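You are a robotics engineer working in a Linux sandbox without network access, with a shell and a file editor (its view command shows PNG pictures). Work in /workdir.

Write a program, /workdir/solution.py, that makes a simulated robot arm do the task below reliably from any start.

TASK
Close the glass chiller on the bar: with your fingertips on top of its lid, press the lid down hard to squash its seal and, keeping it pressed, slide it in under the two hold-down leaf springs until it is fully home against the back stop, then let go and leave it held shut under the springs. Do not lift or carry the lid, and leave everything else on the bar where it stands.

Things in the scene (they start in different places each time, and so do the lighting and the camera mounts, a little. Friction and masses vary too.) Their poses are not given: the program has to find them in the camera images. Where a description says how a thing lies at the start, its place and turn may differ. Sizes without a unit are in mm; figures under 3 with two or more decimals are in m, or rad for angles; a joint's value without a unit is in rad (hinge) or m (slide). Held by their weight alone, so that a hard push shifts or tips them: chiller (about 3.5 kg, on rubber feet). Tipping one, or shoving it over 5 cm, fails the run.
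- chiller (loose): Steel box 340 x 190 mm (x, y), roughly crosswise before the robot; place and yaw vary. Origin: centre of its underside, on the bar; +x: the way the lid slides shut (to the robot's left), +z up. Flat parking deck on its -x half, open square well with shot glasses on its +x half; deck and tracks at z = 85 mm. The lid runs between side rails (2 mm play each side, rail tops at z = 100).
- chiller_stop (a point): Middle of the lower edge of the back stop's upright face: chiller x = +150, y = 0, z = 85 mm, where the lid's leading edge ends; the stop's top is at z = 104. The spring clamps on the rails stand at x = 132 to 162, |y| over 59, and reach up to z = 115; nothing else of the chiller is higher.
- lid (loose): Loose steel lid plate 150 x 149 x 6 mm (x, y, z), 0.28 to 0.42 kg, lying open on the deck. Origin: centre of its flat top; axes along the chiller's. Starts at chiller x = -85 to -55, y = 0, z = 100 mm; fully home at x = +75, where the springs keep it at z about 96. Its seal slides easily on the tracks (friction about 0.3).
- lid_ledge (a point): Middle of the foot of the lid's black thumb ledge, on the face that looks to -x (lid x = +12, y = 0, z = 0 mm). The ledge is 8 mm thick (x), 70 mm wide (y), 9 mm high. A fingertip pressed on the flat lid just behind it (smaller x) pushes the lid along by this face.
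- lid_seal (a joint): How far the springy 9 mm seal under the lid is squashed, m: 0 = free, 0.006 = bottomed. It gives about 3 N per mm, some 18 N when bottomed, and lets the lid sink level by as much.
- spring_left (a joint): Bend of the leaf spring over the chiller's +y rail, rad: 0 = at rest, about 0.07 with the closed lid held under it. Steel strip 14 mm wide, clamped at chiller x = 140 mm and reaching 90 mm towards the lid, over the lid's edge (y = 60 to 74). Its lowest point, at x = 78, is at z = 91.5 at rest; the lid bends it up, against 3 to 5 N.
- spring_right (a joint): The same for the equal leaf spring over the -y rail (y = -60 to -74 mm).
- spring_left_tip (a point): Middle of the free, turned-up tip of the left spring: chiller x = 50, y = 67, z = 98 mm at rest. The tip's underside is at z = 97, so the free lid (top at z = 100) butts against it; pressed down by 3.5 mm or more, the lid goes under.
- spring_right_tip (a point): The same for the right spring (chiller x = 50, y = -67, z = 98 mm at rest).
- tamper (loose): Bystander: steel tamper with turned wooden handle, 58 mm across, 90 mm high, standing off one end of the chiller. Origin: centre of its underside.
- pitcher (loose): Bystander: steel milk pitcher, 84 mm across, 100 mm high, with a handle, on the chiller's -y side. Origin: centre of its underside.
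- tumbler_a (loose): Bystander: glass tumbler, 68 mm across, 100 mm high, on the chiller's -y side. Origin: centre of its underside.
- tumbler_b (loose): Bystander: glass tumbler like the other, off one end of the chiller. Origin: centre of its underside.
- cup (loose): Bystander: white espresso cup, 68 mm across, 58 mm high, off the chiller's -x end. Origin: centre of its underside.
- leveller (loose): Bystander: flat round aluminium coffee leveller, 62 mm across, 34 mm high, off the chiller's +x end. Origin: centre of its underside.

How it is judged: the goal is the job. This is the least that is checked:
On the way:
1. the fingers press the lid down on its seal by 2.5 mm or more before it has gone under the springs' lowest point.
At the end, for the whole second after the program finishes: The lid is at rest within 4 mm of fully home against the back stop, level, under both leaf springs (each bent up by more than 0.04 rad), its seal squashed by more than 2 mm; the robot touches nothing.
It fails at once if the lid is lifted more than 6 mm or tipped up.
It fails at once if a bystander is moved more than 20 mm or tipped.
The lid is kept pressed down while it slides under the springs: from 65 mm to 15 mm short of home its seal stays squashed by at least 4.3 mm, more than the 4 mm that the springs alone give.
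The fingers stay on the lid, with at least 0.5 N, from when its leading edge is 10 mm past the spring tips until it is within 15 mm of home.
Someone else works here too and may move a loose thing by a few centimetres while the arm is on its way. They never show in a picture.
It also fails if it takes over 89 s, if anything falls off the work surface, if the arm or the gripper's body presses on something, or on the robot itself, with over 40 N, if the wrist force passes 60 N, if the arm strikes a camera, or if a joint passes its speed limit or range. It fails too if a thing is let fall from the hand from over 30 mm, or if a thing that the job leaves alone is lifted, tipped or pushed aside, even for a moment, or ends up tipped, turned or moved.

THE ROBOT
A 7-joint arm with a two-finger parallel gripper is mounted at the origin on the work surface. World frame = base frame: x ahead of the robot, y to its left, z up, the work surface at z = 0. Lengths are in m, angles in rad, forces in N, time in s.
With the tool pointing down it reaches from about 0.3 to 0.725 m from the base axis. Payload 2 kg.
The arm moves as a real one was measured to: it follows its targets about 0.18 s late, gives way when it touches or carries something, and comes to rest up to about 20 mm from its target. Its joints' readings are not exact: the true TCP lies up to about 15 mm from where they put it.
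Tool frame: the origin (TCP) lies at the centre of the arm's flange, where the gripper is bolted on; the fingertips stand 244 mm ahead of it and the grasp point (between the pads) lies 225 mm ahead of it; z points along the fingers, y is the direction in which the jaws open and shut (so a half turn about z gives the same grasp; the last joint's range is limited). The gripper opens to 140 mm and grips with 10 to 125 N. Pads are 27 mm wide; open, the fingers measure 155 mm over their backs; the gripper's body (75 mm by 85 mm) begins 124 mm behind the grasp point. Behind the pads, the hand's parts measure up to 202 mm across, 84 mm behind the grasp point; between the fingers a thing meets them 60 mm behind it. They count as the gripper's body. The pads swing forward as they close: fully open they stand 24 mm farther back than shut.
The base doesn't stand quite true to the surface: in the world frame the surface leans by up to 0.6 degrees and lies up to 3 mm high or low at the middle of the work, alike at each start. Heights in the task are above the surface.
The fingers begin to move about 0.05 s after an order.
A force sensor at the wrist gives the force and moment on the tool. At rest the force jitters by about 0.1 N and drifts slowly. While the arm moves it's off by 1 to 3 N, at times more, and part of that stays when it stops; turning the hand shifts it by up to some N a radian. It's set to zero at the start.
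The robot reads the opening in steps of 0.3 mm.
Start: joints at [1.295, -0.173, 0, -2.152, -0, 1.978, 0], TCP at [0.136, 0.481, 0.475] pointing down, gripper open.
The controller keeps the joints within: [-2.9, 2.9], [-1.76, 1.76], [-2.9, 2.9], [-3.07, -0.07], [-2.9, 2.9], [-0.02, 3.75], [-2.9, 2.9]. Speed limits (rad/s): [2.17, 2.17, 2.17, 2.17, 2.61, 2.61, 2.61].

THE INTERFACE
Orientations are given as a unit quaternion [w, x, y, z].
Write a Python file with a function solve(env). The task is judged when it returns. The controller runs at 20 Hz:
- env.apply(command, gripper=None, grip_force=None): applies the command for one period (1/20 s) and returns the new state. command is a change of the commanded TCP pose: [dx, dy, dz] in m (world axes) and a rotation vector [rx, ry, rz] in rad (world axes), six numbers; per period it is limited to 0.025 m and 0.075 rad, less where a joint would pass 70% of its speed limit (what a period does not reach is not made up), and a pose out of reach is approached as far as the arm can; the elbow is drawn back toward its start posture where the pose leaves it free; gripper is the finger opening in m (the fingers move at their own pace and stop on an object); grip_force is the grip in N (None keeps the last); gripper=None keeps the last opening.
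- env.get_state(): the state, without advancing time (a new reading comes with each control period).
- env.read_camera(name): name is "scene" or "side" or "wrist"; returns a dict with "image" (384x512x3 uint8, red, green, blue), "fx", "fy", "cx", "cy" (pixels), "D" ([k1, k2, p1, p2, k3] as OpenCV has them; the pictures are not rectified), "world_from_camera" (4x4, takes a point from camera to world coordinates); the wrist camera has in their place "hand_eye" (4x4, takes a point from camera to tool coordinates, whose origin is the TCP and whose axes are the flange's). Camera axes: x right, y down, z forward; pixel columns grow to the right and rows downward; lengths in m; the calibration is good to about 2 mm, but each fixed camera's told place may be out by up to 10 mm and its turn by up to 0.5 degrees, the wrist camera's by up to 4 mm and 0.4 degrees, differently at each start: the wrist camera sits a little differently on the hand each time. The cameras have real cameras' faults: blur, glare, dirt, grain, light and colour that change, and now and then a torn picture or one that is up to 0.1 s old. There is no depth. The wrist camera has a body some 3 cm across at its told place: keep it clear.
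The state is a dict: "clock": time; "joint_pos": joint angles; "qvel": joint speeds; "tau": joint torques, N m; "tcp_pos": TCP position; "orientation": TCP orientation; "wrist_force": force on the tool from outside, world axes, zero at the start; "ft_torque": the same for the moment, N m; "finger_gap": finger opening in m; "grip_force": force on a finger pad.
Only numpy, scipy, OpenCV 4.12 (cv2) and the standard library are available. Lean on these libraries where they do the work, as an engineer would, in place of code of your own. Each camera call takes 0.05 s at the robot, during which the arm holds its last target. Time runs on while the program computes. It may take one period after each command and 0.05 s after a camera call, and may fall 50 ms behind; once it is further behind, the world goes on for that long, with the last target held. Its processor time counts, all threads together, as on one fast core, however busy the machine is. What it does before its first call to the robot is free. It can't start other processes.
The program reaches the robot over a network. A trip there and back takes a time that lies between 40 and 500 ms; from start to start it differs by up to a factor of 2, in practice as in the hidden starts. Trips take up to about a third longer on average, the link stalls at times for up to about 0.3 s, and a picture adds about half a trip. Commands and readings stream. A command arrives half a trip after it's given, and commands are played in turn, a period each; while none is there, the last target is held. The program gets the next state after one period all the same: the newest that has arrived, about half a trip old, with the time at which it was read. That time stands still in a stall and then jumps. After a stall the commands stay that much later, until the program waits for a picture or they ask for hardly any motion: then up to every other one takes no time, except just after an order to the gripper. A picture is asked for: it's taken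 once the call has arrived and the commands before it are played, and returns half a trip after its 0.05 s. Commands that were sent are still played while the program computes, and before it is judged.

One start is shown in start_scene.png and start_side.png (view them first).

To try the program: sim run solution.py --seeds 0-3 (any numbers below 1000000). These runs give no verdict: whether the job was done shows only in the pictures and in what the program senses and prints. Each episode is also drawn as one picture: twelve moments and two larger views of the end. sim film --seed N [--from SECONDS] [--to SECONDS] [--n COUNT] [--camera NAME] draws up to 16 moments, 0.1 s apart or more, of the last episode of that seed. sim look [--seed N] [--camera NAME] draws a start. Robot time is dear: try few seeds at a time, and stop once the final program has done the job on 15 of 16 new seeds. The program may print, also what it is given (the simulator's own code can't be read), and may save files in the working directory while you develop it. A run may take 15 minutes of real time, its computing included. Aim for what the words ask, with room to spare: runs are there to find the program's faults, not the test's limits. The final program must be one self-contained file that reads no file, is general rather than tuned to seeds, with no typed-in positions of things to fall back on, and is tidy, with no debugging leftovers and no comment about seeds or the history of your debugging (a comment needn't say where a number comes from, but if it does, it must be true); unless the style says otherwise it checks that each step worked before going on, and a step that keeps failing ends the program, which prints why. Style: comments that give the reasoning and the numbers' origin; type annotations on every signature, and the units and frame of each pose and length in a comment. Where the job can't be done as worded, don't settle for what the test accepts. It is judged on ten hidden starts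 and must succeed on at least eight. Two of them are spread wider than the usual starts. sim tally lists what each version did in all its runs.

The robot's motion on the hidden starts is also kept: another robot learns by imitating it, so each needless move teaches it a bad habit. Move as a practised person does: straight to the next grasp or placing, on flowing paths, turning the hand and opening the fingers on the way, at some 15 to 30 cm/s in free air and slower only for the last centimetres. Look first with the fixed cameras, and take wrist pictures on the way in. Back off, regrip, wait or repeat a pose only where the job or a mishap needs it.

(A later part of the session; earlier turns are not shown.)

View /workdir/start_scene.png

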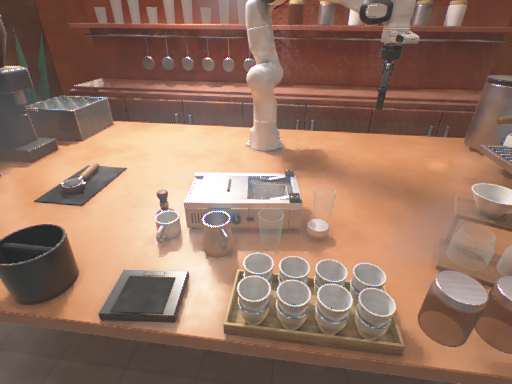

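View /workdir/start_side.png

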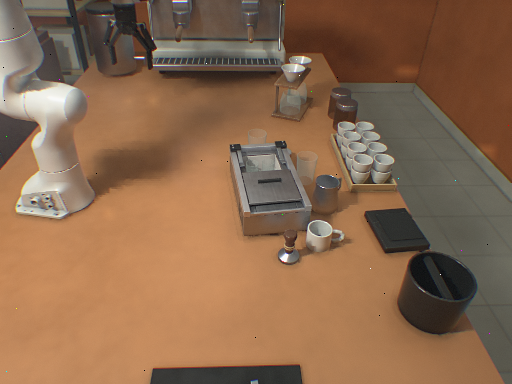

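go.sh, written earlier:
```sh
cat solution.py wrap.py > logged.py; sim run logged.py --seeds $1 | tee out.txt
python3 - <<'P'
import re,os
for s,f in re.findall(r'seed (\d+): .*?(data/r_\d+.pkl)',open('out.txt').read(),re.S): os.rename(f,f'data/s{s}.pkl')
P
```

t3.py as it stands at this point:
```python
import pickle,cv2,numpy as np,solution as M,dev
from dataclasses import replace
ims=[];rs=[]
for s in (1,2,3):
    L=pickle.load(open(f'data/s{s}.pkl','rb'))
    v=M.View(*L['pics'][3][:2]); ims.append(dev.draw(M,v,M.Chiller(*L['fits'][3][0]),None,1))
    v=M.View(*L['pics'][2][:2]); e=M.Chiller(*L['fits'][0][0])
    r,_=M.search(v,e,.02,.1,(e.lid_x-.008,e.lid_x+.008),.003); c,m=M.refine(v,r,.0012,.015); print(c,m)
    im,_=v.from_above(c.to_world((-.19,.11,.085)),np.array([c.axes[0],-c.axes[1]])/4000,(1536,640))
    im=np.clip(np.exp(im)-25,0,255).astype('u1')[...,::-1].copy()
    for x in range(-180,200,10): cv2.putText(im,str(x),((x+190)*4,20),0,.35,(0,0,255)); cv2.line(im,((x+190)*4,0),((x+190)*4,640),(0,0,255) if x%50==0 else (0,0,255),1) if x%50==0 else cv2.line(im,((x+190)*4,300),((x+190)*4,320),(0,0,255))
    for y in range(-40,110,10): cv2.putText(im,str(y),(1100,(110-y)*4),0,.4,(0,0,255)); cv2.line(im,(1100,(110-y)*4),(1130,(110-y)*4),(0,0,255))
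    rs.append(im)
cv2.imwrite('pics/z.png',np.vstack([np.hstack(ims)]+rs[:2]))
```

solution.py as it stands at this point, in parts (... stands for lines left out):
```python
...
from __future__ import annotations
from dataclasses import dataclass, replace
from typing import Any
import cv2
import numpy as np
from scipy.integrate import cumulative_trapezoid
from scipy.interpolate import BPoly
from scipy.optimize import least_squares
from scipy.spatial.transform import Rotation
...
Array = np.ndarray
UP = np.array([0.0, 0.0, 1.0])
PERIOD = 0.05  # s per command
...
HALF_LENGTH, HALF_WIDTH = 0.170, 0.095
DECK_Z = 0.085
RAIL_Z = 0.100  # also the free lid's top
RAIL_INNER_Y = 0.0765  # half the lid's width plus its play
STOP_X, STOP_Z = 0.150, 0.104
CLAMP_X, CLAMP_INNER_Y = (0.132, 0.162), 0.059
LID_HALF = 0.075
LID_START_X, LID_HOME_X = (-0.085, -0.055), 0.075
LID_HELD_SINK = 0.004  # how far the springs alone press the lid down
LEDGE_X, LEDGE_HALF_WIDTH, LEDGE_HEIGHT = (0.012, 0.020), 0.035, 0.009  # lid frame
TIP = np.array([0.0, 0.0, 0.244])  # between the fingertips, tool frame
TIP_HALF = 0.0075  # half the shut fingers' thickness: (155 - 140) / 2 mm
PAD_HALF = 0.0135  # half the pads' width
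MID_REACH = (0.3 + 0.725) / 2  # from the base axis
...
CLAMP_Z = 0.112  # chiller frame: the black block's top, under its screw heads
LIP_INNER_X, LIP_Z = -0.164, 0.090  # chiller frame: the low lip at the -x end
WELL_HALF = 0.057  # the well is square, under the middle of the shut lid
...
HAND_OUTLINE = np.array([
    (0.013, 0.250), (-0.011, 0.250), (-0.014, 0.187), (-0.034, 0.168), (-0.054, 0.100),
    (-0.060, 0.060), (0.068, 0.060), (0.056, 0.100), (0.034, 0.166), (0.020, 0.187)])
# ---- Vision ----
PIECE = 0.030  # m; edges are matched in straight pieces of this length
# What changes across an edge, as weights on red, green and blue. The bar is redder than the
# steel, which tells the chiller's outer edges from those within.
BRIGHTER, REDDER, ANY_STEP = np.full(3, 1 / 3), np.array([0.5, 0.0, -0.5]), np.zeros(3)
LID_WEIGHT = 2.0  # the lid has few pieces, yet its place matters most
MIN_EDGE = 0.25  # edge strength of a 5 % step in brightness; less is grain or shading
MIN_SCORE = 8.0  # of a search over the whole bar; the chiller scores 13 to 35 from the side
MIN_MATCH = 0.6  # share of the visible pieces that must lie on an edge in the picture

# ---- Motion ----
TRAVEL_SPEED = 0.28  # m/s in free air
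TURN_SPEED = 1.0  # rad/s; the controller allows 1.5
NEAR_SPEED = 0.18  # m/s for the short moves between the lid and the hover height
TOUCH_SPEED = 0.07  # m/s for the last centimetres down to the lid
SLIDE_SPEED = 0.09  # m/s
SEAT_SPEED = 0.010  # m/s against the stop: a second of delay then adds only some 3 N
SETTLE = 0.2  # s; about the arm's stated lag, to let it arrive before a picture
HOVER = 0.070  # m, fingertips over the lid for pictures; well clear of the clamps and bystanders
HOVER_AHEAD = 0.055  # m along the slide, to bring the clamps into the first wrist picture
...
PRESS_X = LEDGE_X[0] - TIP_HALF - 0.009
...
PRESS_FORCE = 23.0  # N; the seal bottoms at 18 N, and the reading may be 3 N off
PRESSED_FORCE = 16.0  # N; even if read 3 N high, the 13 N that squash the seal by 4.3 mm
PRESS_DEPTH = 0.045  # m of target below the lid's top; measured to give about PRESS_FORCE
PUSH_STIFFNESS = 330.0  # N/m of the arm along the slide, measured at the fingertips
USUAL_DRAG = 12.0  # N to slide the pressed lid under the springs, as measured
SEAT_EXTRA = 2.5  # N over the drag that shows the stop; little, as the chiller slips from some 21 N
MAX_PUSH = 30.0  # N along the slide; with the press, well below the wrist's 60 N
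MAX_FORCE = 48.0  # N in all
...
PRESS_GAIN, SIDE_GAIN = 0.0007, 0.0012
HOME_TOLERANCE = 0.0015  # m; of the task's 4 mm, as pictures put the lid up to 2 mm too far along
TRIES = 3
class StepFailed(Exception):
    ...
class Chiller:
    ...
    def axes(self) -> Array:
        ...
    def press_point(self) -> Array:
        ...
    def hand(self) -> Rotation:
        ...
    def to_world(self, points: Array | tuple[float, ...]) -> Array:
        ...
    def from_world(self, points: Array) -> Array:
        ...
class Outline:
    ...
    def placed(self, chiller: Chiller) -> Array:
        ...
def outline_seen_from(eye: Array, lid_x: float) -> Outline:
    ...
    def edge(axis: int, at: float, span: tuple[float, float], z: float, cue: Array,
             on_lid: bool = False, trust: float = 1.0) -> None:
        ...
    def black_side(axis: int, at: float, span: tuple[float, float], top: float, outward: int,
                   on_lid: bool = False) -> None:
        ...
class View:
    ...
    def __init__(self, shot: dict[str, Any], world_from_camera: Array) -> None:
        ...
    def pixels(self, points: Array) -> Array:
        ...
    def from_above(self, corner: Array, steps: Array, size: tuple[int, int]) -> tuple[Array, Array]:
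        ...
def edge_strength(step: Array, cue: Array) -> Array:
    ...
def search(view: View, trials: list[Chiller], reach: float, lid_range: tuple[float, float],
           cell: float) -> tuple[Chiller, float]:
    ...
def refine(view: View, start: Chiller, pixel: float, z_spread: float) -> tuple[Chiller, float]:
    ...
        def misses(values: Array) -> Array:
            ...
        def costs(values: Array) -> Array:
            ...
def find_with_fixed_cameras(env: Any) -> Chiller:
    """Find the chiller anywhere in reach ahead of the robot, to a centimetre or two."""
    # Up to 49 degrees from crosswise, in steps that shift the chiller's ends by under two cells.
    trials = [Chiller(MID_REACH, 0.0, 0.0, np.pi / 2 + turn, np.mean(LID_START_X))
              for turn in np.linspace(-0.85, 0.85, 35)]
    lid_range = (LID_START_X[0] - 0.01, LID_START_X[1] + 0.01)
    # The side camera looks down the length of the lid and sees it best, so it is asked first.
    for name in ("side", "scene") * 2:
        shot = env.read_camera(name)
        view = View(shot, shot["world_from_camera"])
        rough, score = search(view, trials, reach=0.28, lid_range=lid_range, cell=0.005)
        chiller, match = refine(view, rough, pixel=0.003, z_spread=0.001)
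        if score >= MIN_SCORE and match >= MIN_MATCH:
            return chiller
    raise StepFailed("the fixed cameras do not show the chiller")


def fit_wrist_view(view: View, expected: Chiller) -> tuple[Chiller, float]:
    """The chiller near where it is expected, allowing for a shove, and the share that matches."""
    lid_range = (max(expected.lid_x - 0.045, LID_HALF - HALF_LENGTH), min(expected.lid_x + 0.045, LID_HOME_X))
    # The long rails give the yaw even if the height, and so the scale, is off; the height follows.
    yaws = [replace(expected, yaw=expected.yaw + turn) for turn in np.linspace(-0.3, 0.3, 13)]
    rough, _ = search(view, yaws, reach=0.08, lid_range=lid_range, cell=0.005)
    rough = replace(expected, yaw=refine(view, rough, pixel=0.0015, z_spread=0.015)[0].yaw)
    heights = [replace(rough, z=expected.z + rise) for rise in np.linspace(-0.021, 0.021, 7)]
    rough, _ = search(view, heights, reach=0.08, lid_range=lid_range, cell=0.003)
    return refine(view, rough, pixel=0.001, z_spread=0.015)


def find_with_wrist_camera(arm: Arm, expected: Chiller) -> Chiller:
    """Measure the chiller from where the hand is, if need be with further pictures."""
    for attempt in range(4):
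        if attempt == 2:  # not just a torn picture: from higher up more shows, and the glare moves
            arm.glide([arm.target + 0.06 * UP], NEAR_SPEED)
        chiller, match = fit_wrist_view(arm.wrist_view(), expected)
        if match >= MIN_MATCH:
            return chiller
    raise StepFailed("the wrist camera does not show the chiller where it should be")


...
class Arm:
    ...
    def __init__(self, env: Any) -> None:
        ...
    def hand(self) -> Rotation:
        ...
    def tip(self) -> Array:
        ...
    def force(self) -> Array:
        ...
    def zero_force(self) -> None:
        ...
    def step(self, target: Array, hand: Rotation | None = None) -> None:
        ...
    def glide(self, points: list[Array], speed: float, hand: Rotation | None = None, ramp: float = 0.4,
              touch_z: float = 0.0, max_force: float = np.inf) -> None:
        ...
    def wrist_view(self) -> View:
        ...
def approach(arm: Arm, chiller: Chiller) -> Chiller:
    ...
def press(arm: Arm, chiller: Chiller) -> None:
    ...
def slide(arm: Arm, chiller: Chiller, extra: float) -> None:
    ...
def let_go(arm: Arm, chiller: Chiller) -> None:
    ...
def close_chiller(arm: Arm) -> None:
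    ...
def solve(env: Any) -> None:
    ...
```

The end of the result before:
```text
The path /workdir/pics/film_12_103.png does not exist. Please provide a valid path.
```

```bash
cd /workdir; export OMP_NUM_THREADS=1; python3 - <<'E'
s=open('solution.py').read()
def rep(a,b):
    global s
    assert s.count(a)==1,a
    s=s.replace(a,b)
rep("    lid_range = (max(expected.lid_x - 0.045, LID_HALF - HALF_LENGTH), min(expected.lid_x + 0.045, LID_HOME_X))\n",
"    # The lid may have been moved too, and from afar its place on the deck can be misjudged by 4 cm.\n    lid_range = (max(expected.lid_x - 0.07, LID_HALF - HALF_LENGTH), min(expected.lid_x + 0.07, LID_HOME_X))\n")
rep("reach=0.28","reach=0.36")
s=s.replace("reach=0.08","reach=0.09")
open('solution.py','w').write(s)
E
cat > t5.py <<'E'
import pickle,cv2,sys,numpy as np,solution as M
from dataclasses import replace
rng=np.random.default_rng(int(sys.argv[1]))
def tear(i):
    i=i.copy(); r=rng.integers(100,260); i[r:]=np.roll(i[r:],rng.choice([-1,1])*rng.integers(5,30),1); return i
F=dict(none=lambda i:i,over=lambda i:i*1.6,dark=lambda i:i*.35+rng.normal(0,5,i.shape),blur=lambda i:cv2.GaussianBlur(i,(0,0),2.5),tear=tear)
for s in sys.argv[1:]:
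    L=pickle.load(open(f'data/s{s}.pkl','rb')); e0=M.Chiller(*L['fits'][0][0])
    for j in (1,2):
        shot,T,_=L['pics'][j]; c=M.Chiller(*L['fits'][j][0]); o=[]
        for n,f in F.items():
            v=M.View(dict(shot,image=np.clip(f(shot['image'].astype('f4')),0,255).astype('u1')),T)
            e=replace(e0,x=e0.x+rng.uniform(-.03,.03),y=e0.y+rng.uniform(-.03,.03),yaw=e0.yaw+rng.uniform(-.15,.15)) if j==1 else replace(c,lid_x=.075,z=c.z-.003)
            d,m=M.fit_wrist_view(v,e); err=c.axes@(d.press_point-c.press_point)*1e3
            o.append('%s m%.2f [%3.0f%3.0f%3.0f|%5.1f]'%(n,m,*err,(d.lid_x-c.lid_x)*1e3))
        print(s,j,'  '.join(o),flush=True)
E
python3 t5.py 100 101 102 >a & python3 t5.py 103 104 105 >b & python3 t5.py 106 107 2 >c & python3 t5.py 3 4 5 >d; wait; cat a b c d; rm a b c d; ls pics | tail -12
```

```text
100 1 none m1.00 [ -0 -0  0|  0.0]  over m0.62 [ -0 -0 -0| -0.1]  dark m1.00 [ -0  0 -0| -0.2]  blur m0.98 [  0  0  0|  0.1]  tear m0.75 [  0  0  1|  9.4]
100 2 none m1.00 [  0 -0  0|  0.0]  over m1.00 [ -0 -0 -1| -0.2]  dark m0.95 [  0  0  0| -0.0]  blur m0.93 [  0  0  0|  0.3]  tear m0.83 [  0  0 -0| -0.0]
101 1 none m0.95 [ -0  0 -0| -0.3]  over m0.86 [ -0  0 -1| -0.2]  dark m0.95 [ -0  0 -0| -0.2]  blur m1.00 [ -1  1 -0| -0.3]  tear m0.78 [-24 -0  2|  1.7]
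101 2 none m1.00 [  0 -0  0|  0.1]  over m0.67 [ -0 -0 -0| -0.5]  dark m0.98 [  1  0  0|  0.8]  blur m0.98 [  0  0  0|  0.4]  tear m0.83 [ -0 -0  0| -0.0]
102 1 none m0.78 [ -0 -0  1| -0.7]  over m0.56 [  0  0  0|  0.5]  dark m0.78 [ -0  0  1| -0.8]  blur m0.56 [  1  1 -0|  1.7]  tear m0.78 [  7  0 -0| -0.1]
102 2 none m0.95 [  0 -0 -0|  0.0]  over m0.67 [  0  0 -1|  0.2]  dark m0.90 [  0 -0 -0|  0.0]  blur m0.50 [  1  0  0|  0.7]  tear m0.83 [  0 -0 -0|  0.2]
103 1 none m0.98 [ -0  0  0|  0.0]  over m0.86 [ -0 -0  0| -0.4]  dark m0.98 [  0  0  0|  0.0]  blur m0.98 [ -0  1 -0|  0.1]  tear m0.89 [  0  0  0|  0.5]
103 2 none m0.83 [ -0  0 -0| -0.1]  over m0.83 [ -0  0 -1| -0.0]  dark m0.83 [ -0  0 -0| -0.2]  blur m0.83 [ -0  0 -1|  0.0]  tear m0.83 [-13  0  1| -0.2]
104 1 none m0.98 [ -0 -0 -0| -0.2]  over m0.57 [  0 -0 -0|  0.5]  dark m0.98 [ -0 -0  0| -0.0]  blur m0.86 [  0  0 -0|  1.0]  tear m0.98 [ -9  0  1|  0.3]
104 2 none m0.98 [  0 -0  0|  0.2]  over m0.93 [ -0 -0 -0|  0.1]  dark m0.83 [ -0  0  0|  0.1]  blur m0.93 [  1  0  0|  1.0]  tear m0.67 [  0 -0 -0|  0.2]
105 1 none m0.75 [  0 -0 -0| -0.0]  over m0.44 [-20  0  1|-18.8]  dark m0.75 [ -0  0 -0| -0.3]  blur m0.75 [  0  1  0|  0.3]  tear m0.67 [ 20 -0  0| -0.7]
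105 2 none m0.98 [  0 -0 -0|  0.0]  over m0.83 [ -0 -0 -1| -0.0]  dark m0.98 [  0  0  0|  0.1]  blur m0.98 [  0  0 -0|  0.3]  tear m0.67 [  1  0  0|  0.6]
106 1 none m0.92 [  0  0 -0|  0.0]  over m0.83 [ -0 -0 -0| -0.0]  dark m0.92 [ -0 -0 -0| -0.3]  blur m0.85 [ -0  0 -0| -0.1]  tear m0.93 [ 19  0 -0| -1.1]
106 2 none m0.98 [ -0 -0 -0| -0.0]  over m0.93 [ -0 -0 -0| -0.1]  dark m0.93 [  0 -0 -0|  0.1]  blur m0.93 [ -0  0 -0| -0.3]  tear m0.98 [  0 -0  0|  0.1]
107 1 none m1.00 [  0 -0  0|  0.1]  over m0.93 [ -0 -0 -0| -0.7]  dark m0.97 [  0  0  0| -0.0]  blur m0.97 [ -0  1 -1|  0.5]  tear m0.86 [  0 -0  0|  0.2]
107 2 none m0.98 [  0 -0  0|  0.1]  over m0.98 [ -0 -0 -0|  0.1]  dark m0.98 [ -0  0  0|  0.1]  blur m0.98 [ -0  0 -0| -0.0]  tear m0.93 [  0 -0  0|  0.1]
2 1 none m0.90 [ -0  0  0| -0.1]  over m0.76 [ -0 -0 -0| -0.2]  dark m0.90 [  0  0  0|  0.0]  blur m0.86 [ -1  1 -0| -0.8]  tear m0.78 [ -0  0 -0| -0.4]
2 2 none m0.95 [ -0  0 -0|  0.0]  over m0.93 [ -0 -0 -0|  0.0]  dark m0.83 [  0  0 -0|  0.0]  blur m0.83 [  0  0 -1|  0.3]  tear m0.89 [-20 -0  2|  0.5]
3 1 none m0.98 [  0  0 -0| -0.0]  over m0.90 [ -0  0 -1| -0.2]  dark m0.98 [  0  0 -0| -0.0]  blur m0.96 [  0  1 -0|  0.5]  tear m1.00 [ 19  0  0| -1.1]
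3 2 none m1.00 [ -0  0 -0|  0.0]  over m0.98 [ -0  0 -0| -0.0]  dark m0.95 [  0  0 -0|  0.0]  blur m0.95 [ -0  1 -0|  0.1]  tear m0.83 [ -0  0 -0| -0.1]
4 1 none m0.93 [ -0  0  0| -0.1]  over m0.50 [  0 -0 -0|  0.3]  dark m0.93 [ -0 -0  0| -0.2]  blur m0.93 [  0  0 -0|  0.4]  tear m0.88 [ -0  0 -0| -0.3]
4 2 none m0.98 [  0 -0 -0|  0.0]  over m0.33 [ -1 -0 -1| -1.1]  dark m0.95 [  0  0 -0|  0.1]  blur m0.83 [ -0  0 -0|  0.0]  tear m0.83 [  0 -0 -0|  0.2]
5 1 none m0.50 [ -8 -0  0| -8.6]  over m1.00 [ -0 -0  0|  0.0]  dark m0.86 [  0  0  0|  0.3]  blur m0.86 [ -0  0  0|  0.6]  tear m0.96 [-15 -0  1|  1.1]
5 2 none m0.83 [ -0 -0 -0| -0.1]  over m0.83 [ -0 -0 -0| -0.2]  dark m0.83 [  0  0  0| -0.0]  blur m0.98 [  0  0 -0|  0.3]  tear m0.67 [ -6 -0  0|  0.1]
film_2_0.png
film_3_0.png
film_6_1.png
film_6_2.png
film_6_3.png
look_1.png
look_2.png
m_scene.png
m_side.png
z.png
z1.png
z2.png
```

```bash
cd /workdir; python3 - <<'E'
s=open('solution.py').read()
def rep(a,b):
    global s
    assert s.count(a)==1,a
    s=s.replace(a,b)
rep("""        chiller, match = fit_wrist_view(arm.wrist_view(), expected)
        if match >= MIN_MATCH:
""","""        chiller, match = fit_wrist_view(arm.wrist_view(), expected)
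        if match >= MIN_MATCH - 0.05 * attempt:  # edges that picture after picture lacks are lost in glare
""")
rep("the chiller scores 13 to 35 from the side","from the side the chiller scores 12 to 35")
open('solution.py','w').write(s)
E
md5sum solution.py; bash go.sh 200-207 | grep -v -e data/ -e printed; python3 an.py 200 201 202 203 204 205 206 207
```

View /workdir/pics/z.png

```text
cb6e69a3f0571ca48391ce04bc0e174d  solution.py
seed 200: ran (13.62 s, 0.96 s of it while the program computed)
  peaks (forces smoothed over 0.04 s; joint_speed as a share of its limit): {'wrist_N': 31.41, 'joint_speed': 0.19}
    The lid is shut: seen at x = 76.8 mm, home is 75.
seed 201: ran (14.84 s, 0.73 s of it while the program computed)
  peaks (forces smoothed over 0.04 s; joint_speed as a share of its limit): {'wrist_N': 29.45, 'joint_speed': 0.21}
    The lid is shut: seen at x = 75.9 mm, home is 75.
seed 202: ran (14.97 s, 0.89 s of it while the program computed)
  peaks (forces smoothed over 0.04 s; joint_speed as a share of its limit): {'wrist_N': 29.01, 'joint_speed': 0.23}
    The lid is shut: seen at x = 76.3 mm, home is 75.
seed 203: ran (16.38 s, 0.82 s of it while the program computed)
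  peaks (forces smoothed over 0.04 s; joint_speed as a share of its limit): {'wrist_N': 31.83, 'joint_speed': 0.28}
    The lid is shut: seen at x = 75.8 mm, home is 75.
seed 204: ran (14.95 s, 0.83 s of it while the program computed)
  peaks (forces smoothed over 0.04 s; joint_speed as a share of its limit): {'wrist_N': 33.1, 'joint_speed': 0.18}
    The lid is shut: seen at x = 76.5 mm, home is 75.
seed 205: ran (15.82 s, 1.02 s of it while the program computed)
  peaks (forces smoothed over 0.04 s; joint_speed as a share of its limit): {'wrist_N': 31.28, 'joint_speed': 0.25}
    The lid is shut: seen at x = 74.7 mm, home is 75.
seed 206: ran (15.64 s, 0.89 s of it while the program computed)
  peaks (forces smoothed over 0.04 s; joint_speed as a share of its limit): {'wrist_N': 30.77, 'joint_speed': 0.24}
    The lid is shut: seen at x = 76.5 mm, home is 75.
seed 207: ran (14.21 s, 0.89 s of it while the program computed)
  peaks (forces smoothed over 0.04 s; joint_speed as a share of its limit): {'wrist_N': 29.78, 'joint_speed': 0.2}
    The lid is shut: seen at x = 76.9 mm, home is 75.
seed 200 drawn, picture: /workdir/pics/film_27_200.png
seed 201 drawn, picture: /workdir/pics/film_27_201.png
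seed 202 drawn, picture: /workdir/pics/film_27_202.png
seed 203 drawn, picture: /workdir/pics/film_27_203.png
seed 204 drawn, picture: /workdir/pics/film_27_204.png
seed 205 drawn, picture: /workdir/pics/film_27_205.png
seed 206 drawn, picture: /workdir/pics/film_27_206.png
seed 207 drawn, picture: /workdir/pics/film_27_207.png
8 run
== seed 200
  fit t=0.32 [ 504.2  174.7    0.0] yaw 71.4 lid -72.4 match 0.88
  fit t=4.49 [ 500.1  152.2   -3.9] yaw 71.6 lid -66.5 match 0.96
  fit t=12.03 [ 500.8  151.1   -0.8] yaw 71.8 lid 76.8 match 0.90
  land lid-x -6.5 y 1.1 z 95.9 | travel-need 2.6 | Fz 22.9..27.7 z 95.8..96.0 | push max 19.5 end 17.6 | |Fy| 8.3 | drift in letgo -0.9..0.3 | t [2.9, 2.1, 3.0, 1.65]
== seed 201
  fit t=0.49 [ 555.9   85.8    0.2] yaw 95.1 lid -66.4 match 0.92
  fit t=4.83 [ 550.1   58.8   -1.5] yaw 94.8 lid -62.2 match 0.98
  fit t=13.07 [ 549.5   58.3    0.0] yaw 94.7 lid 75.9 match 1.00
  land lid-x -6.3 y 0.8 z 94.8 | travel-need 3.3 | Fz 17.5..27.5 z 94.1..94.6 | push max 17.0 end 14.4 | |Fy| 8.3 | drift in letgo -1.6..0.4 | t [3.25, 2.35, 3.25, 1.65]
== seed 202
  fit t=0.48 [ 563.8   51.2    0.4] yaw 100.5 lid -77.8 match 0.99
  fit t=5.08 [ 564.8   15.8   -0.8] yaw 100.8 lid -75.5 match 0.96
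  fit t=13.34 [ 564.9   15.3   -0.1] yaw 100.7 lid 76.3 match 0.83
  land lid-x -5.4 y 2.2 z 94.5 | travel-need 2.9 | Fz 21.7..27.3 z 93.4..94.3 | push max 19.1 end 17.1 | |Fy| 8.9 | drift in letgo -1.9..0.2 | t [3.4, 2.2, 3.55, 1.7]
== seed 203
  fit t=0.62 [ 546.3 -107.9    0.1] yaw 74.1 lid -76.7 match 0.99
  fit t=5.83 [ 540.6 -125.9   -4.5] yaw 74.2 lid -73.6 match 0.89
  fit t=14.57 [ 540.6 -125.7   -1.8] yaw 74.3 lid 75.8 match 0.98
  land lid-x -6.2 y 2.1 z 98.5 | travel-need 2.7 | Fz 18.3..29.4 z 98.0..98.3 | push max 18.0 end 14.4 | |Fy| 9.4 | drift in letgo -1.2..0.4 | t [3.75, 2.3, 3.55, 1.65]
== seed 204
  fit t=0.39 [ 513.9  202.2   -0.0] yaw 74.3 lid -88.1 match 0.83
  fit t=4.86 [ 512.9  187.3   -1.8] yaw 74.2 lid -90.3 match 0.67
  fit t=13.18 [ 513.6  185.9    0.2] yaw 74.4 lid 76.5 match 0.98
  land lid-x -6.8 y 1.1 z 94.0 | travel-need -3.9 | Fz 21.7..25.9 z 93.6..93.8 | push max 22.0 end 19.0 | |Fy| 7.5 | drift in letgo -1.2..0.5 | t [2.9, 2.25, 3.5, 1.7]
== seed 205
  fit t=0.62 [ 478.3  -84.9   -0.0] yaw 72.4 lid -76.1 match 0.80
  fit t=5.89 [ 471.3  -98.0    1.9] yaw 71.8 lid -71.9 match 1.00
  fit t=14.09 [ 470.9  -98.5    2.7] yaw 72.1 lid 74.7 match 0.98
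  land lid-x -5.9 y 2.0 z 91.4 | travel-need 1.0 | Fz 19.2..27.6 z 91.0..91.2 | push max 20.1 end 15.8 | |Fy| 9.1 | drift in letgo -3.0..0.4 | t [3.55, 2.35, 3.15, 1.65]
== seed 206
  fit t=0.60 [ 504.4  -83.8   -0.0] yaw 79.6 lid -59.3 match 0.75
  fit t=5.47 [ 497.9  -97.1   -0.5] yaw 80.1 lid -56.4 match 0.96
  fit t=13.84 [ 498.9  -97.8    0.3] yaw 80.1 lid 76.5 match 1.00
  land lid-x -5.7 y 0.4 z 93.9 | travel-need 3.4 | Fz 19.5..28.3 z 93.5..93.8 | push max 18.2 end 15.6 | |Fy| 9.2 | drift in letgo -1.0..1.3 | t [3.6, 2.4, 3.15, 1.65]
== seed 207
  fit t=0.42 [ 524.0   37.4   -0.1] yaw 94.7 lid -61.0 match 0.92
  fit t=4.95 [ 527.8   24.2    0.2] yaw 94.1 lid -58.4 match 0.86
  fit t=12.57 [ 527.8   23.9    2.1] yaw 94.2 lid 76.9 match 0.83
  land lid-x -5.9 y 2.0 z 93.0 | travel-need 4.0 | Fz 19.0..27.4 z 92.3..92.8 | push max 18.9 end 16.5 | |Fy| 8.9 | drift in letgo -1.7..0.3 | t [3.3, 2.05, 3.1, 1.65]
```

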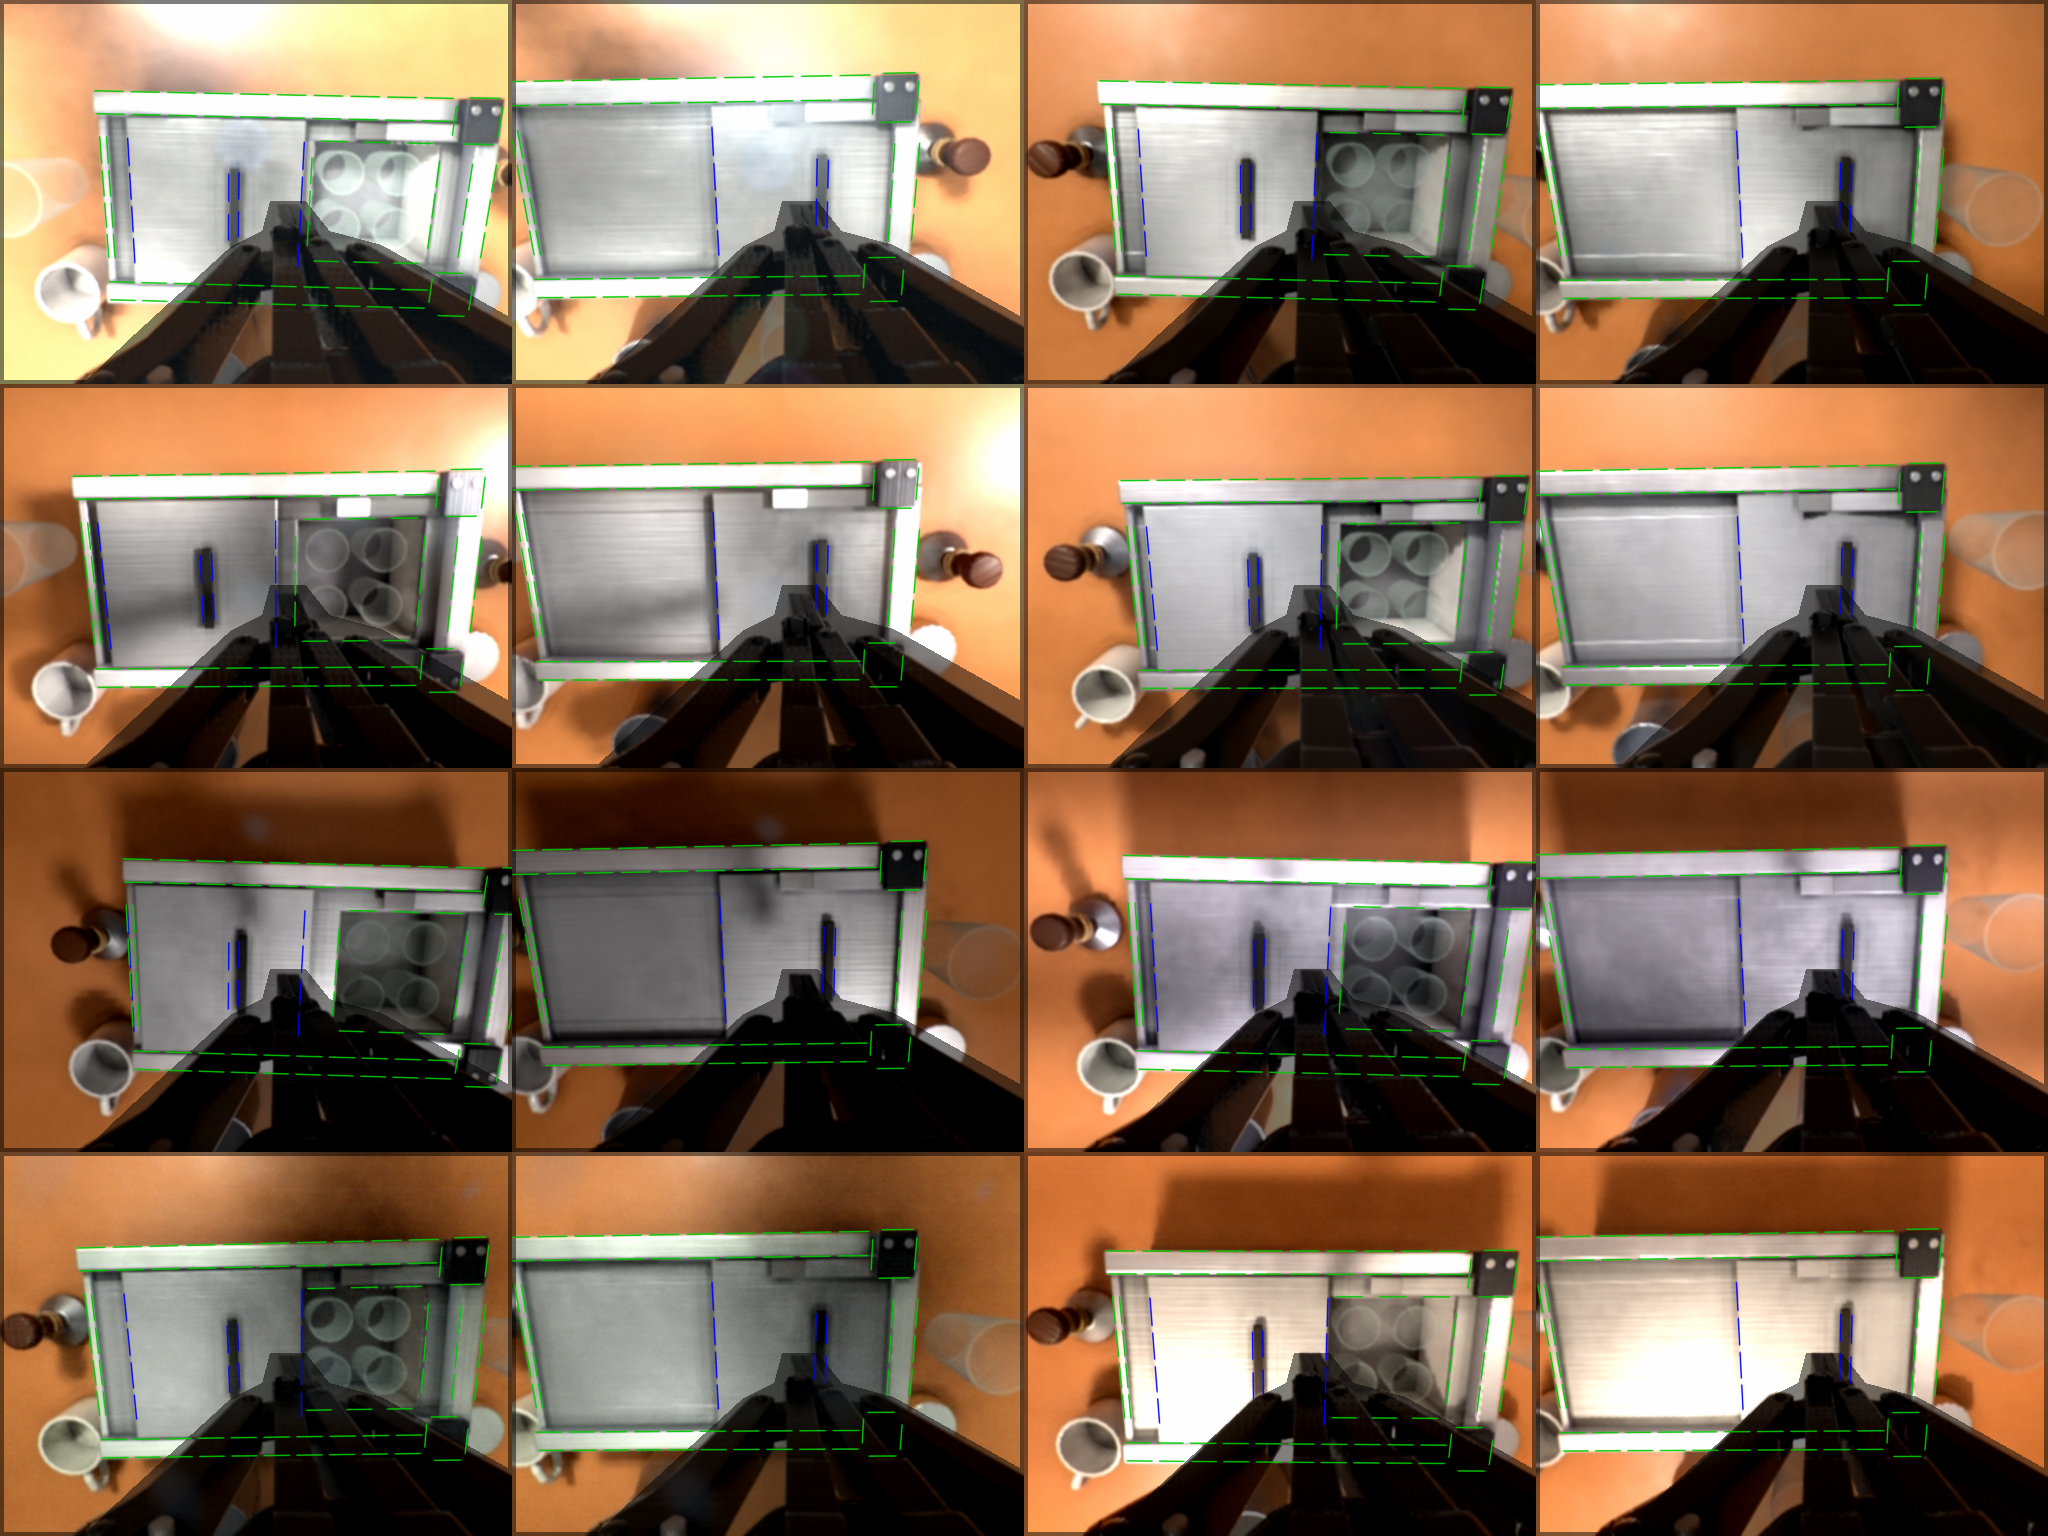

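```bash
cd /workdir; md5sum solution.py; sim run solution.py --seeds 208-215 | tee out.txt | grep -v printed; sim tally; python3 - <<'E'
import re,cv2
f=re.findall(r'picture: (\S+)',open('out.txt').read()); print(cv2.imread(f[0]).shape); cv2.imwrite('pics/z.png',cv2.imread(f[0]))
E
```

View /workdir/pics/z.png

```text
cb6e69a3f0571ca48391ce04bc0e174d  solution.py
seed 208: ran (16.22 s, 0.72 s of it while the program computed)
  peaks (forces smoothed over 0.04 s; joint_speed as a share of its limit): {'wrist_N': 28.06, 'joint_speed': 0.27}
    The lid is shut: seen at x = 77.5 mm, home is 75.
seed 209: ran (16.14 s, 0.92 s of it while the program computed)
  peaks (forces smoothed over 0.04 s; joint_speed as a share of its limit): {'wrist_N': 29.03, 'joint_speed': 0.26}
    The lid is shut: seen at x = 75.4 mm, home is 75.
seed 210: ran (14.94 s, 0.96 s of it while the program computed)
  peaks (forces smoothed over 0.04 s; joint_speed as a share of its limit): {'wrist_N': 28.14, 'joint_speed': 0.21}
    The lid is shut: seen at x = 77.7 mm, home is 75.
seed 211: ran (15.89 s, 0.74 s of it while the program computed)
  peaks (forces smoothed over 0.04 s; joint_speed as a share of its limit): {'wrist_N': 28.12, 'joint_speed': 0.27}
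    The lid is shut: seen at x = 77.0 mm, home is 75.
seed 212: ran (16.58 s, 0.71 s of it while the program computed)
  peaks (forces smoothed over 0.04 s; joint_speed as a share of its limit): {'wrist_N': 27.66, 'joint_speed': 0.28}
    The lid is shut: seen at x = 75.9 mm, home is 75.
seed 213: ran (16.82 s, 1.14 s of it while the program computed)
  peaks (forces smoothed over 0.04 s; joint_speed as a share of its limit): {'wrist_N': 33.17, 'joint_speed': 0.19}
    The lid is shut: seen at x = 76.0 mm, home is 75.
seed 214: ran (20.82 s, 1.33 s of it while the program computed)
  peaks (forces smoothed over 0.04 s; joint_speed as a share of its limit): {'wrist_N': 27.81, 'joint_speed': 0.29}
    The lid is shut: seen at x = 75.9 mm, home is 75.
seed 215: ran (17.43 s, 0.87 s of it while the program computed)
  peaks (forces smoothed over 0.04 s; joint_speed as a share of its limit): {'wrist_N': 26.03, 'joint_speed': 0.31}
    The lid is shut: seen at x = 76.6 mm, home is 75.
seed 208 drawn, picture: /workdir/pics/film_35_208.png
seed 209 drawn, picture: /workdir/pics/film_35_209.png
seed 210 drawn, picture: /workdir/pics/film_35_210.png
seed 211 drawn, picture: /workdir/pics/film_35_211.png
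seed 212 drawn, picture: /workdir/pics/film_35_212.png
seed 213 drawn, picture: /workdir/pics/film_35_213.png
seed 214 drawn, picture: /workdir/pics/film_35_214.png
seed 215 drawn, picture: /workdir/pics/film_35_215.png
8 run
version 1, probe0.py: 1 runs, on seeds 0; peak wrist force 0 N, highest fall 0 mm, largest shift of a thing to be left alone 0 mm
version 2, probe1.py: 1 runs, on seeds 0; peak wrist force 1 N, highest fall 0 mm, largest shift of a thing to be left alone 0 mm
version 3, probe2.py: 1 runs, on seeds 0; peak wrist force 39 N, highest fall 0 mm, largest shift of a thing to be left alone 0 mm
version 4, logged.py: 3 runs, on seeds 1-3; peak wrist force 39 N, highest fall 0 mm, largest shift of a thing to be left alone 0 mm
version 5, logged.py: 4 runs, on seeds 2-5; peak wrist force 30 N, highest fall 0 mm, largest shift of a thing to be left alone 0 mm
version 6, mishap.py: 1 runs, on seeds 6; peak wrist force 31 N, highest fall 0 mm, largest shift of a thing to be left alone 0 mm
version 7, logged.py: 8 runs, on seeds 100-107; peak wrist force 32 N, highest fall 0 mm, largest shift of a thing to be left alone 0 mm
version 8, logged.py: 8 runs, on seeds 200-207; peak wrist force 33 N, highest fall 0 mm, largest shift of a thing to be left alone 0 mm
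version 9, solution.py as it stands: 8 runs, on seeds 208-215; peak wrist force 33 N, highest fall 0 mm, largest shift of a thing to be left alone 0 mm
(1125, 1200, 3)
```

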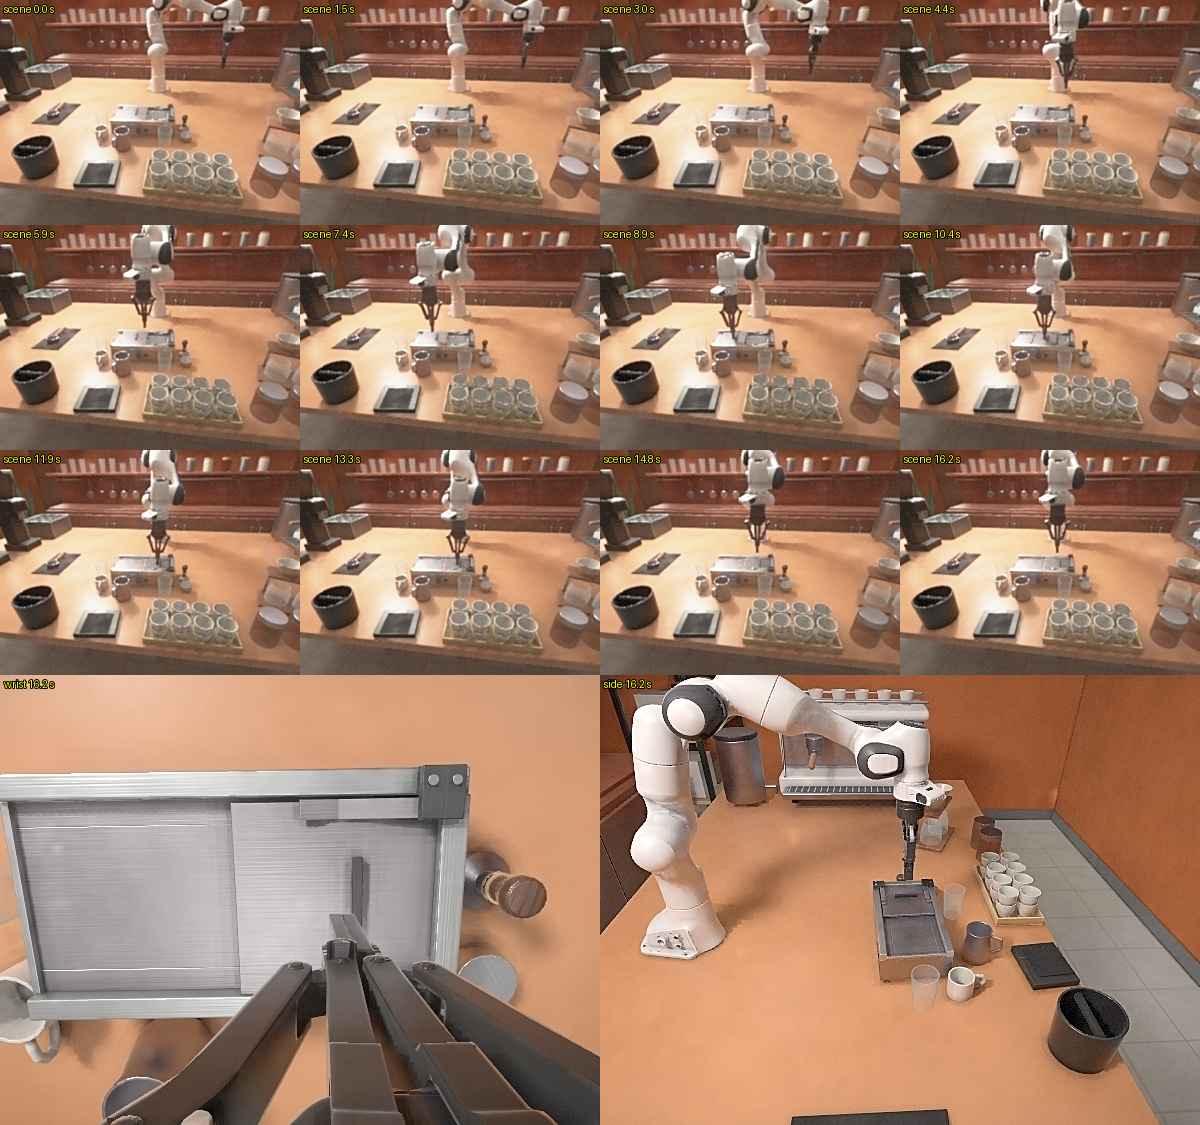

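```bash
cd /workdir; python3 - <<'E'
import cv2,numpy as np
ims=[]
for s in range(208,216):
    i=cv2.imread(f'pics/film_35_{s}.png'); w=cv2.resize(i[700:1050,:600],(514,300)); sd=cv2.resize(i[830:1030,800:1050],(375,300),interpolation=cv2.INTER_CUBIC)
    im=np.hstack([w,sd]); cv2.putText(im,str(s),(5,25),0,.8,(0,0,0),2); ims.append(im)
cv2.imwrite('pics/z.png',np.vstack([np.hstack(ims[k:k+2]) for k in range(0,8,2)]))
E
cp $(sim film --seed 214 --from 4 --to 19 --n 16 --camera wrist | awk '/picture/{print $NF}') pics/z2.png
```

View /workdir/pics/z.png

View /workdir/pics/z2.png

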